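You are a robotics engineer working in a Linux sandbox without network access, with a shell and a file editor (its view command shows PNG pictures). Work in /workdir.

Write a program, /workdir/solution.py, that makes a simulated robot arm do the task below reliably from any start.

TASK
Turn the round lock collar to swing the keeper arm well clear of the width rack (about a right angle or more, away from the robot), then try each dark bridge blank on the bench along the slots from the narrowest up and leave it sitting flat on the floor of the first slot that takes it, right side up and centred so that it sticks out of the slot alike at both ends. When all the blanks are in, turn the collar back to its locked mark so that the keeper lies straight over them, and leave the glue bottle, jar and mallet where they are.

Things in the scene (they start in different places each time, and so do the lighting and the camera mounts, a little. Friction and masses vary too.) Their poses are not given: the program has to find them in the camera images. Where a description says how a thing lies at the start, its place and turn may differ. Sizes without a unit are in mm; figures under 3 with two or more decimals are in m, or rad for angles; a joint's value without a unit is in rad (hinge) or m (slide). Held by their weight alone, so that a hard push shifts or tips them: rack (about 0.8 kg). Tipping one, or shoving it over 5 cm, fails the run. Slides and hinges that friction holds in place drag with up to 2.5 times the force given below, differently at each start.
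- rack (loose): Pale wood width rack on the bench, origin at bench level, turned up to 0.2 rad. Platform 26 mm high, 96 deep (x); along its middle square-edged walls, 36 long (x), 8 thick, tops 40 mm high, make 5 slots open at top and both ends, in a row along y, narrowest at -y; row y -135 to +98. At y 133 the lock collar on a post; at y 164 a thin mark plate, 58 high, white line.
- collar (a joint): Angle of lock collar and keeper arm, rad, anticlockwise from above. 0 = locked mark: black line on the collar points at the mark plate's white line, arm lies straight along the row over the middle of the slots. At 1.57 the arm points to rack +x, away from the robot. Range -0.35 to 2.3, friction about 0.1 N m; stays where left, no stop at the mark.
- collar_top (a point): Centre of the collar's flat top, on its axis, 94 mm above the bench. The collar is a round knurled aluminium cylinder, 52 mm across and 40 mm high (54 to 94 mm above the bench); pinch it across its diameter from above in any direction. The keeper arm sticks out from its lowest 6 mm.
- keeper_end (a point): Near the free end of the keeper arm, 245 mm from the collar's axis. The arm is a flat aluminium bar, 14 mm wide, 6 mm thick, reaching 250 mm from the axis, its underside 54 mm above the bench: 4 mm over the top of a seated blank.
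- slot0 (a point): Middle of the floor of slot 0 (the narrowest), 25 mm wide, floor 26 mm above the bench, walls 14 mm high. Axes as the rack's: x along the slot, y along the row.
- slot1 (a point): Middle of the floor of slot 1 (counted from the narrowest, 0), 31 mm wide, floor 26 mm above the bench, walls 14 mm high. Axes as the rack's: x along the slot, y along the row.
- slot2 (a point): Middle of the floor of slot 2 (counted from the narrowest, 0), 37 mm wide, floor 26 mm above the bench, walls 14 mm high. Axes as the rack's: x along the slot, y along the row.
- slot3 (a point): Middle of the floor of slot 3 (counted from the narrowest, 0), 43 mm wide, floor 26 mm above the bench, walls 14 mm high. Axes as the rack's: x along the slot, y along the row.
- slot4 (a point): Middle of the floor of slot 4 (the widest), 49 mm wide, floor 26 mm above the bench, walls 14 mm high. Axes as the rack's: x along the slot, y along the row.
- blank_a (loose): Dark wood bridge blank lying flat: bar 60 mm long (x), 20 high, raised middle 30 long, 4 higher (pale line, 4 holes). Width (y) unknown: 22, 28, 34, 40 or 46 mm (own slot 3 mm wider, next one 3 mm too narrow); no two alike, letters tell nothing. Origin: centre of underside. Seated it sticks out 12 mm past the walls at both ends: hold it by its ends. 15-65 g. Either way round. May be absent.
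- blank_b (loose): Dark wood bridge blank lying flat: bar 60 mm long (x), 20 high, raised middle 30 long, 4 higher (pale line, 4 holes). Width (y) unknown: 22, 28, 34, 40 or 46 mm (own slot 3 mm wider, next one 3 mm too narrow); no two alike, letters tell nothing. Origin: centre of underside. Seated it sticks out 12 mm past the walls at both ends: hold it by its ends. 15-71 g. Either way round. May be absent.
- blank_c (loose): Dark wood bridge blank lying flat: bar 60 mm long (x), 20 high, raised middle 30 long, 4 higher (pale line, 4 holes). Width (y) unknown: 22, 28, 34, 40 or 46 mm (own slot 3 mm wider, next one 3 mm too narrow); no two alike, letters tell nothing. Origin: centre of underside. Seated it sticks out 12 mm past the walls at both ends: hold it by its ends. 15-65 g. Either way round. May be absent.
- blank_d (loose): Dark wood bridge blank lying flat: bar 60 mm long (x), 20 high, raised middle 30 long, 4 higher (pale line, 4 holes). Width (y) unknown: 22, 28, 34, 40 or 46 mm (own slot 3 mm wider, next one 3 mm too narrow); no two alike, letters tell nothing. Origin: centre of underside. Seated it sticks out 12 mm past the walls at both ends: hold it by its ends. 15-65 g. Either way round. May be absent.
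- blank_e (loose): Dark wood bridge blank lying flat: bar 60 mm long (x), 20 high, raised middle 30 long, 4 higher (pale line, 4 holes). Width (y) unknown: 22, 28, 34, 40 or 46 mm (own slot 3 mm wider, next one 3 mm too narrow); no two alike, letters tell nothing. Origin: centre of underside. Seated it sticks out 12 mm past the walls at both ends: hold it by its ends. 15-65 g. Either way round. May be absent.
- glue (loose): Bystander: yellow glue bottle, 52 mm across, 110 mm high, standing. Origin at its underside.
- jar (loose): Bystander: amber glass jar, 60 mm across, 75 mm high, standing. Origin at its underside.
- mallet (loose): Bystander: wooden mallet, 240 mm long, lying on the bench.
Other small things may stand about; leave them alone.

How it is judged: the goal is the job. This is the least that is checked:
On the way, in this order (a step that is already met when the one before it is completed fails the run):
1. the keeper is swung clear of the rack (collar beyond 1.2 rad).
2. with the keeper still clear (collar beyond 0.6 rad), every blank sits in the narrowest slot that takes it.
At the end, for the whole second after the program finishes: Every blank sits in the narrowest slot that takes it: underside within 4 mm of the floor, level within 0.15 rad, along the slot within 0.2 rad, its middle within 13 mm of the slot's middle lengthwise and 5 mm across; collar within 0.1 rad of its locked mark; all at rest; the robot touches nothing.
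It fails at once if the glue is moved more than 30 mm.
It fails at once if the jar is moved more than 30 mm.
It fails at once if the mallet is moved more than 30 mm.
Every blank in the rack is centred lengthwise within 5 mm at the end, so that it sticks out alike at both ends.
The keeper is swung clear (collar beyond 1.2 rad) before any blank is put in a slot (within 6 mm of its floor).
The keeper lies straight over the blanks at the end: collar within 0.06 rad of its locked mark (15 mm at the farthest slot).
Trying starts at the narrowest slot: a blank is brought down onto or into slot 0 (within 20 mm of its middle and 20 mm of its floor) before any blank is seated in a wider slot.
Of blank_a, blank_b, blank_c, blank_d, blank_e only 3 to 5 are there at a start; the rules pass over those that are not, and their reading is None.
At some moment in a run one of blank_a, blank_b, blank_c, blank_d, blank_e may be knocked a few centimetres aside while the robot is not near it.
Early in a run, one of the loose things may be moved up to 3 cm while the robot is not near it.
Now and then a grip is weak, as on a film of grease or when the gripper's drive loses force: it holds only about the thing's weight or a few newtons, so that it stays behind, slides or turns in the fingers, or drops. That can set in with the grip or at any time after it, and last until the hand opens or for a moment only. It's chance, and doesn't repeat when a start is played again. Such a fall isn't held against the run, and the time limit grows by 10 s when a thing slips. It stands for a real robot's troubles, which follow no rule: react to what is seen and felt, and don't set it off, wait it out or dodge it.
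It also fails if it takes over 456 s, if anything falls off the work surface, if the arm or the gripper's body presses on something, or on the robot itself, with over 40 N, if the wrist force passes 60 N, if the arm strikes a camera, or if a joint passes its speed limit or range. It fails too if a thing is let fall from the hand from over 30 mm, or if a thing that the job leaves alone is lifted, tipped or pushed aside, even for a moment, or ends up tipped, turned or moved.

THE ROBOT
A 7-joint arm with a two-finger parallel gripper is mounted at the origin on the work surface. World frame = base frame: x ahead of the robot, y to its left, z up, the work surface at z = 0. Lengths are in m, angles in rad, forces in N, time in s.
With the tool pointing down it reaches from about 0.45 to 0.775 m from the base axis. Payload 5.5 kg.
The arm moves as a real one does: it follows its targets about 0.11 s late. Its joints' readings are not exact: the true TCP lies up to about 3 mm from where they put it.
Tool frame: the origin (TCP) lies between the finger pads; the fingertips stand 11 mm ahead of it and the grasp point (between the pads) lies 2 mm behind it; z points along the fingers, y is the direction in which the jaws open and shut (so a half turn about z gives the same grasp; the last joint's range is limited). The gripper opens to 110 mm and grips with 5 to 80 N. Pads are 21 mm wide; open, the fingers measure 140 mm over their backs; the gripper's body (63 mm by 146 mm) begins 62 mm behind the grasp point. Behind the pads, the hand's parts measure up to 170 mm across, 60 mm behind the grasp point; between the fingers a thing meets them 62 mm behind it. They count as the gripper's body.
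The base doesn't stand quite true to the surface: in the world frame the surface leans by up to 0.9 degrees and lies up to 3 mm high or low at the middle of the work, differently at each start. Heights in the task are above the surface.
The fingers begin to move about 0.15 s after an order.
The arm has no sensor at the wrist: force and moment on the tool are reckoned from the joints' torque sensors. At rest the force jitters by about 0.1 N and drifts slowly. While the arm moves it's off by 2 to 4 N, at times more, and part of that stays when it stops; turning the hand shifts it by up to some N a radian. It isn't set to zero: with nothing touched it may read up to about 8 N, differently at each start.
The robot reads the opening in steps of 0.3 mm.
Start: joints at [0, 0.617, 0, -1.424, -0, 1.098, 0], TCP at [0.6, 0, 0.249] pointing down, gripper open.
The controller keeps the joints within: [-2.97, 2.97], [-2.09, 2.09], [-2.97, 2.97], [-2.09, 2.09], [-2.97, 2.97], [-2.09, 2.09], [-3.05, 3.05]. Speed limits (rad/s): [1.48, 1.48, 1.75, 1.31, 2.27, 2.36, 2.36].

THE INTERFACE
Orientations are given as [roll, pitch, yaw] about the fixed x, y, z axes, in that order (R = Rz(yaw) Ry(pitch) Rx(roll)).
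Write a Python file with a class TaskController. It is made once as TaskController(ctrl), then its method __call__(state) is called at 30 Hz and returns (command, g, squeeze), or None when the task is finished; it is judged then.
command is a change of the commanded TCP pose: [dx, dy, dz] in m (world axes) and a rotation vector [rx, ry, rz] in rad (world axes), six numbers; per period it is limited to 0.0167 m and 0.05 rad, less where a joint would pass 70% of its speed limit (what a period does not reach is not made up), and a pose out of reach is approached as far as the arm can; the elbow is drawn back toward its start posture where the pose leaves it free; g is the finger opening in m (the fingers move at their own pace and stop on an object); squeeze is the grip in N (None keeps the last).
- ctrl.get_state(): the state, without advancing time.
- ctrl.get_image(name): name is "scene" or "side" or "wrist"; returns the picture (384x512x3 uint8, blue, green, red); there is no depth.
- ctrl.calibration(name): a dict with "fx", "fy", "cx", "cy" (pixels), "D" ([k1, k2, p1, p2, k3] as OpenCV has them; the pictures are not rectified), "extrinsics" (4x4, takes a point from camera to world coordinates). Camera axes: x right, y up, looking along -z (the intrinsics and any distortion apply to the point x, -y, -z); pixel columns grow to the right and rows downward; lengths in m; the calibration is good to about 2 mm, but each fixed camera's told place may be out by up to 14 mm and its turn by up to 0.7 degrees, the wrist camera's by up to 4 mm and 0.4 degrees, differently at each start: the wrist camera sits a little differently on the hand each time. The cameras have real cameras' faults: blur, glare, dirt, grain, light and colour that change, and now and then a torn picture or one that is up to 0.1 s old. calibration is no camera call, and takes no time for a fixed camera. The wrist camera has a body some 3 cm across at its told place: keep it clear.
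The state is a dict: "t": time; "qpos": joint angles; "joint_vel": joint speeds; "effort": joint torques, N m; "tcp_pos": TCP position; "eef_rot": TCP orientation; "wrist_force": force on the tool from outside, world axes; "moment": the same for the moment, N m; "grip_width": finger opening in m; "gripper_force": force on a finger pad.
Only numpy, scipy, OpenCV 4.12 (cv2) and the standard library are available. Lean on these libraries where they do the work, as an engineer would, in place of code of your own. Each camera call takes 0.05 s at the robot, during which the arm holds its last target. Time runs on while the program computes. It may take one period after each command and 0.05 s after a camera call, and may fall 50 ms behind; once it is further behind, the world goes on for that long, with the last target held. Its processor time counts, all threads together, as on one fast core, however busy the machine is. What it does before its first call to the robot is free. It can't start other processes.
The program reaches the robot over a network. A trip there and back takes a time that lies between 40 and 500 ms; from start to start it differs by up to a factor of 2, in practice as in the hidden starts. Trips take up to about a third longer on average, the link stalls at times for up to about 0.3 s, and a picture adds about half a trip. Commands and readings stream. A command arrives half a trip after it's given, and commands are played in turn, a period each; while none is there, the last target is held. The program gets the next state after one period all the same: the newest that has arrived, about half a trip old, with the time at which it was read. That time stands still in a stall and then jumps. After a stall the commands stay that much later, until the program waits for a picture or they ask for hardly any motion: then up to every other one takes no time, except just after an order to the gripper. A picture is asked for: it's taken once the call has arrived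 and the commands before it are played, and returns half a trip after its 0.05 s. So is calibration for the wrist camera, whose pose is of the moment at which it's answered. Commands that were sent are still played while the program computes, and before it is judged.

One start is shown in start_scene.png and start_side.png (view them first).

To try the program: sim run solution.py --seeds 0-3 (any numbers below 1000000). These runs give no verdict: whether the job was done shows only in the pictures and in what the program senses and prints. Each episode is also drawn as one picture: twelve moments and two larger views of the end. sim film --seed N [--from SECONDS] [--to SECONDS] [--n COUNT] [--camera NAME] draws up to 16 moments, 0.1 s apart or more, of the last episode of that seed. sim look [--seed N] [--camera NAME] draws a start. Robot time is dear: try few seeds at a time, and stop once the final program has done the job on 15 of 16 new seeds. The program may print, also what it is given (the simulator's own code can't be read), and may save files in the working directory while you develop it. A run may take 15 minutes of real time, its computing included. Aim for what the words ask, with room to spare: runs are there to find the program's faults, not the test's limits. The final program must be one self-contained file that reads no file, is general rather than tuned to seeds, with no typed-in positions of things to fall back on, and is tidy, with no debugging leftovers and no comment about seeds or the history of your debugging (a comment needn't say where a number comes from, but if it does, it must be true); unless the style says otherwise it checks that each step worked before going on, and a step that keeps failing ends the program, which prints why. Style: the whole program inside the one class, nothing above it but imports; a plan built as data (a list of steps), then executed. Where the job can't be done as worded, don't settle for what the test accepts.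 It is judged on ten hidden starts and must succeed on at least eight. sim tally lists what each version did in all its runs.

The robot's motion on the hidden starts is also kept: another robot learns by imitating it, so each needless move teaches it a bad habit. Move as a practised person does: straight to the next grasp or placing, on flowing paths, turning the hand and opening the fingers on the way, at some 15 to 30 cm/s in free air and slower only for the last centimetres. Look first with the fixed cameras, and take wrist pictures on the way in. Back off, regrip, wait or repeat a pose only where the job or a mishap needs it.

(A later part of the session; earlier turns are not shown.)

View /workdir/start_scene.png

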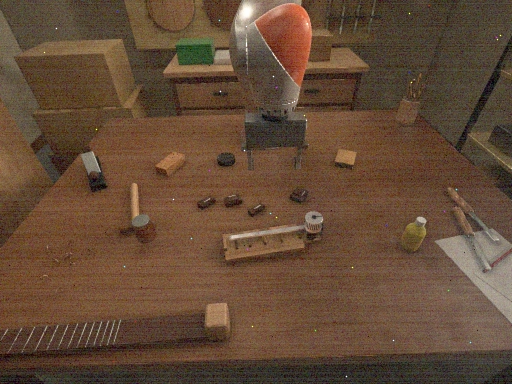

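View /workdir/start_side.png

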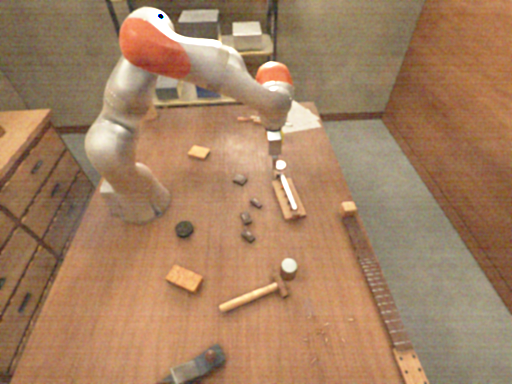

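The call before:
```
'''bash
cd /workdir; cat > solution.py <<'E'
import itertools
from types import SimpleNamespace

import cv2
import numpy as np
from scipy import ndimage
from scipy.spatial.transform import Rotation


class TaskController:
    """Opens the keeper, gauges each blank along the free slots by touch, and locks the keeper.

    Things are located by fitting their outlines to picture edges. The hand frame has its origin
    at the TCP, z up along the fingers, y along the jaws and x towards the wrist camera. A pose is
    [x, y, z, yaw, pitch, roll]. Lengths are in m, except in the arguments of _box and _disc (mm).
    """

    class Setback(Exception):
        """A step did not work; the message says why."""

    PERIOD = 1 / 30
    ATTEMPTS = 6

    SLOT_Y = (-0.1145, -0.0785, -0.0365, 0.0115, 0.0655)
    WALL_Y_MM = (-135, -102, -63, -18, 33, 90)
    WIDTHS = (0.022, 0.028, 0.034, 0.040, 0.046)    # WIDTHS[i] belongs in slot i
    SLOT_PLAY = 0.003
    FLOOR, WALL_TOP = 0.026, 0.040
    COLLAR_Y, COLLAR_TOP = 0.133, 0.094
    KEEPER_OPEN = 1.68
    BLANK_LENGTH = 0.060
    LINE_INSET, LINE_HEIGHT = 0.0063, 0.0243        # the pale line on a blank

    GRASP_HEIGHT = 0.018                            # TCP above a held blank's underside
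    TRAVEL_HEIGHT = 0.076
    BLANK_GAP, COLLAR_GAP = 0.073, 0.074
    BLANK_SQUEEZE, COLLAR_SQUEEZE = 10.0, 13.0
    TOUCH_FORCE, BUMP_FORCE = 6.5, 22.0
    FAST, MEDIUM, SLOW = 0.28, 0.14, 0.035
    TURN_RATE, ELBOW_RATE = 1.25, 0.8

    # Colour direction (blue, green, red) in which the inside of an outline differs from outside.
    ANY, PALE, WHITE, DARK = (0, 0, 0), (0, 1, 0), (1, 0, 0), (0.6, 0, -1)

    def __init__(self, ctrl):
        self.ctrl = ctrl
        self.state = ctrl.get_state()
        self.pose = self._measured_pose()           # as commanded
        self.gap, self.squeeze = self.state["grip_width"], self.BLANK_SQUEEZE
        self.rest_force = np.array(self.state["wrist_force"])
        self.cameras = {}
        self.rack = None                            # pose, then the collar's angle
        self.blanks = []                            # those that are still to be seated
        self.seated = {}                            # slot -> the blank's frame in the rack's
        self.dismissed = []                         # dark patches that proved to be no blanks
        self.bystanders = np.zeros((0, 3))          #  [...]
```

View /workdir/m.png

```text
seed 0 [ 0.679 -0.094  0.006 -0.196 -0.001  0.027 -0.052] 0.86
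     [0.436 0.06  0.008] 0.034 True 0.45 False 95
     [ 0.454 -0.084  0.005] 0.046 True 0.41 False 39
     [ 0.478 -0.364 -0.002] 0.04 False 0.42 False 29
     [0.498 0.204 0.013] 0.022 True 0.39 False 107
     [ 0.563 -0.129  0.004] 0.028 True 0.42 False 20
seed 1 [ 0.639  0.06  -0.001  0.18   0.016 -0.007  0.185] 0.8
     [0.46  0.108 0.002] 0.04 False 0.42 False 40
     [ 0.494 -0.002  0.002] 0.022 True 0.42 False 27
     [ 0.514 -0.33   0.005] 0.028 False 0.37 False 21
     [ 0.506  0.37  -0.002] 0.034 False 0.49 False 104
     [ 0.545 -0.159  0.003] 0.034 True 0.45 False 64
seed 2 [ 0.566  0.087  0.001  0.03  -0.012  0.001  0.104] 0.84
     [ 0.4    0.302 -0.001] 0.034 False 0.39 False 40
     [ 0.466  0.078 -0.   ] 0.022 False 0.4 False 16
     [ 0.466  0.263 -0.   ] 0.04 True 0.29 False 31
     [ 0.464 -0.346 -0.001] 0.028 False 0.28 False 41
     [ 0.534 -0.253 -0.   ] 0.028 True 0.28 False 46
seed 3 [ 0.65   0.085  0.002 -0.169  0.001  0.029  0.026] 0.84
     [0.431 0.234 0.005] 0.028 True 0.4 False 39
     [ 0.448 -0.296 -0.01 ] 0.04 False 0.3 False 59
     [ 0.445 -0.034 -0.002] 0.046 True 0.39 False 71
     [0.499 0.176 0.004] 0.022 True 0.47 False 36
     [ 0.564 -0.112 -0.004] 0.034 False 0.41 False 23
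seed 4 [ 0.653 -0.     0.003 -0.17   0.003 -0.004  0.148] 0.89
     [ 0.408 -0.14   0.004] 0.022 False 0.37 False 40
     [0.446 0.118 0.003] 0.046 False 0.33 False 46
     [ 0.466 -0.214  0.004] 0.034 False 0.38 False 47
     [0.508 0.02  0.003] 0.04 True 0.4 False 32
     [0.56  0.276 0.002] 0.028 True 0.43 False 32
seed 5 [ 0.698 -0.003 -0.    -0.088  0.012 -0.    -0.06 ] 0.91
     [ 0.358 -0.312  0.004] 0.022 False 0.47 False 58
     [0.425 0.327 0.003] 0.04 True 0.51 False 85
     [0.482 0.042 0.002] 0.04 False 0.49 False 78
     [ 0.47  -0.125  0.002] 0.034 True 0.33 False 22
     [ 0.535 -0.062  0.002] 0.022 True 0.33 False 44
     [0.586 0.386 0.002] 0.022 False 0.27 False 0
seed 6 [ 0.589 -0.027  0.003 -0.055 -0.009  0.004  0.176] 0.63
     [ 0.41  -0.336  0.   ] 0.034 False 0.43 False 42
     [0.412 0.14  0.002] 0.028 False 0.5 False 83
     [ 0.447 -0.053  0.002] 0.028 True 0.51 False 40
seed 7 [ 0.676  0.004  0.004 -0.109 -0.008  0.001  0.031] 0.77
     [0.408 0.228 0.002] 0.022 False 0.25 False 52
     [ 0.416 -0.25   0.002] 0.022 False 0.25 False 163
     [0.506 0.172 0.002] 0.022 False 0.34 False 36
     [ 0.532 -0.032  0.003] 0.04 False 0.36 False 61
     [0.704 0.284 0.004] 0.022 False 0.25 False 0
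seed 8 [ 0.685  0.049 -0.001  0.11   0.016  0.001  0.075] 0.72
     [ 0.368 -0.378  0.004] 0.04 False 0.32 False 58
     [ 0.497 -0.109  0.002] 0.04 True 0.45 False 100
     [0.506 0.078 0.001] 0.034 False 0.44 False 80
seed 9 [ 0.593 -0.062  0.001  0.112  0.003 -0.    -0.147] 0.73
     [ 0.414 -0.25   0.001] 0.034 False 0.31 False 58
     [ 0.426 -0.009  0.001] 0.028 True 0.34 False 59
     [ 0.454 -0.145  0.001] 0.046 True 0.26 False 35
     [0.49  0.096 0.001] 0.04 False 0.22 True 18
seed 10 [ 0.683 -0.102 -0.001 -0.144  0.009 -0.002  0.005] 0.66
     [0.378 0.391 0.002] 0.046 True 0.46 False 226
     [ 0.51  -0.271  0.001] 0.04 True 0.47 False 62
     [0.548 0.083 0.   ] 0.034 True 0.54 False 81
seed 11 [ 0.567 -0.116 -0.001 -0.189 -0.008 -0.008 -0.109] 0.85
     [ 0.418  0.184 -0.004] 0.028 False 0.47 False 145
     [ 0.422  0.388 -0.006] 0.046 True 0.45 False 58
     [ 0.424 -0.356  0.001] 0.034 False 0.33 False 67
     [ 0.429 -0.022 -0.003] 0.022 True 0.36 False 52
     [ 0.432 -0.175 -0.001] 0.034 True 0.3 False 20
seed 12 [ 0.626  0.102  0.002 -0.13  -0.002 -0.004 -0.058] 0.78
     [0.442 0.068 0.002] 0.022 True 0.28 False 1
     [0.464 0.286 0.001] 0.046 True 0.49 False 76
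     [0.47  0.13  0.002] 0.034 False 0.32 False 37
     [ 0.583 -0.223  0.003] 0.04 True 0.35 False 75
seed 13 [ 0.692 -0.045 -0.001 -0.096  0.009 -0.008 -0.145] 0.66
     [ 0.414 -0.278  0.004] 0.022 False 0.29 False 111
     [0.448 0.158 0.   ] 0.034 False 0.4 False 158
     [ 0.491 -0.133  0.002] 0.046 True 0.29 False 83
seed 14 [ 0.686  0.105  0.001  0.14   0.001 -0.006 -0.12 ] 0.74
     [0.352 0.226 0.   ] 0.034 False 0.37 False 93
     [ 0.366 -0.342  0.004] 0.04 False 0.31 False 85
     [ 0.518  0.366 -0.   ] 0.022 True 0.33 False 9
seed 15 [ 0.628  0.081 -0.    -0.184  0.005  0.003 -0.015] 0.65
     [0.422 0.386 0.002] 0.022 False 0.42 False 78
     [ 0.467 -0.156 -0.   ] 0.034 True 0.31 False 87
     [ 0.575 -0.297 -0.001] 0.022 True 0.29 False 12
```

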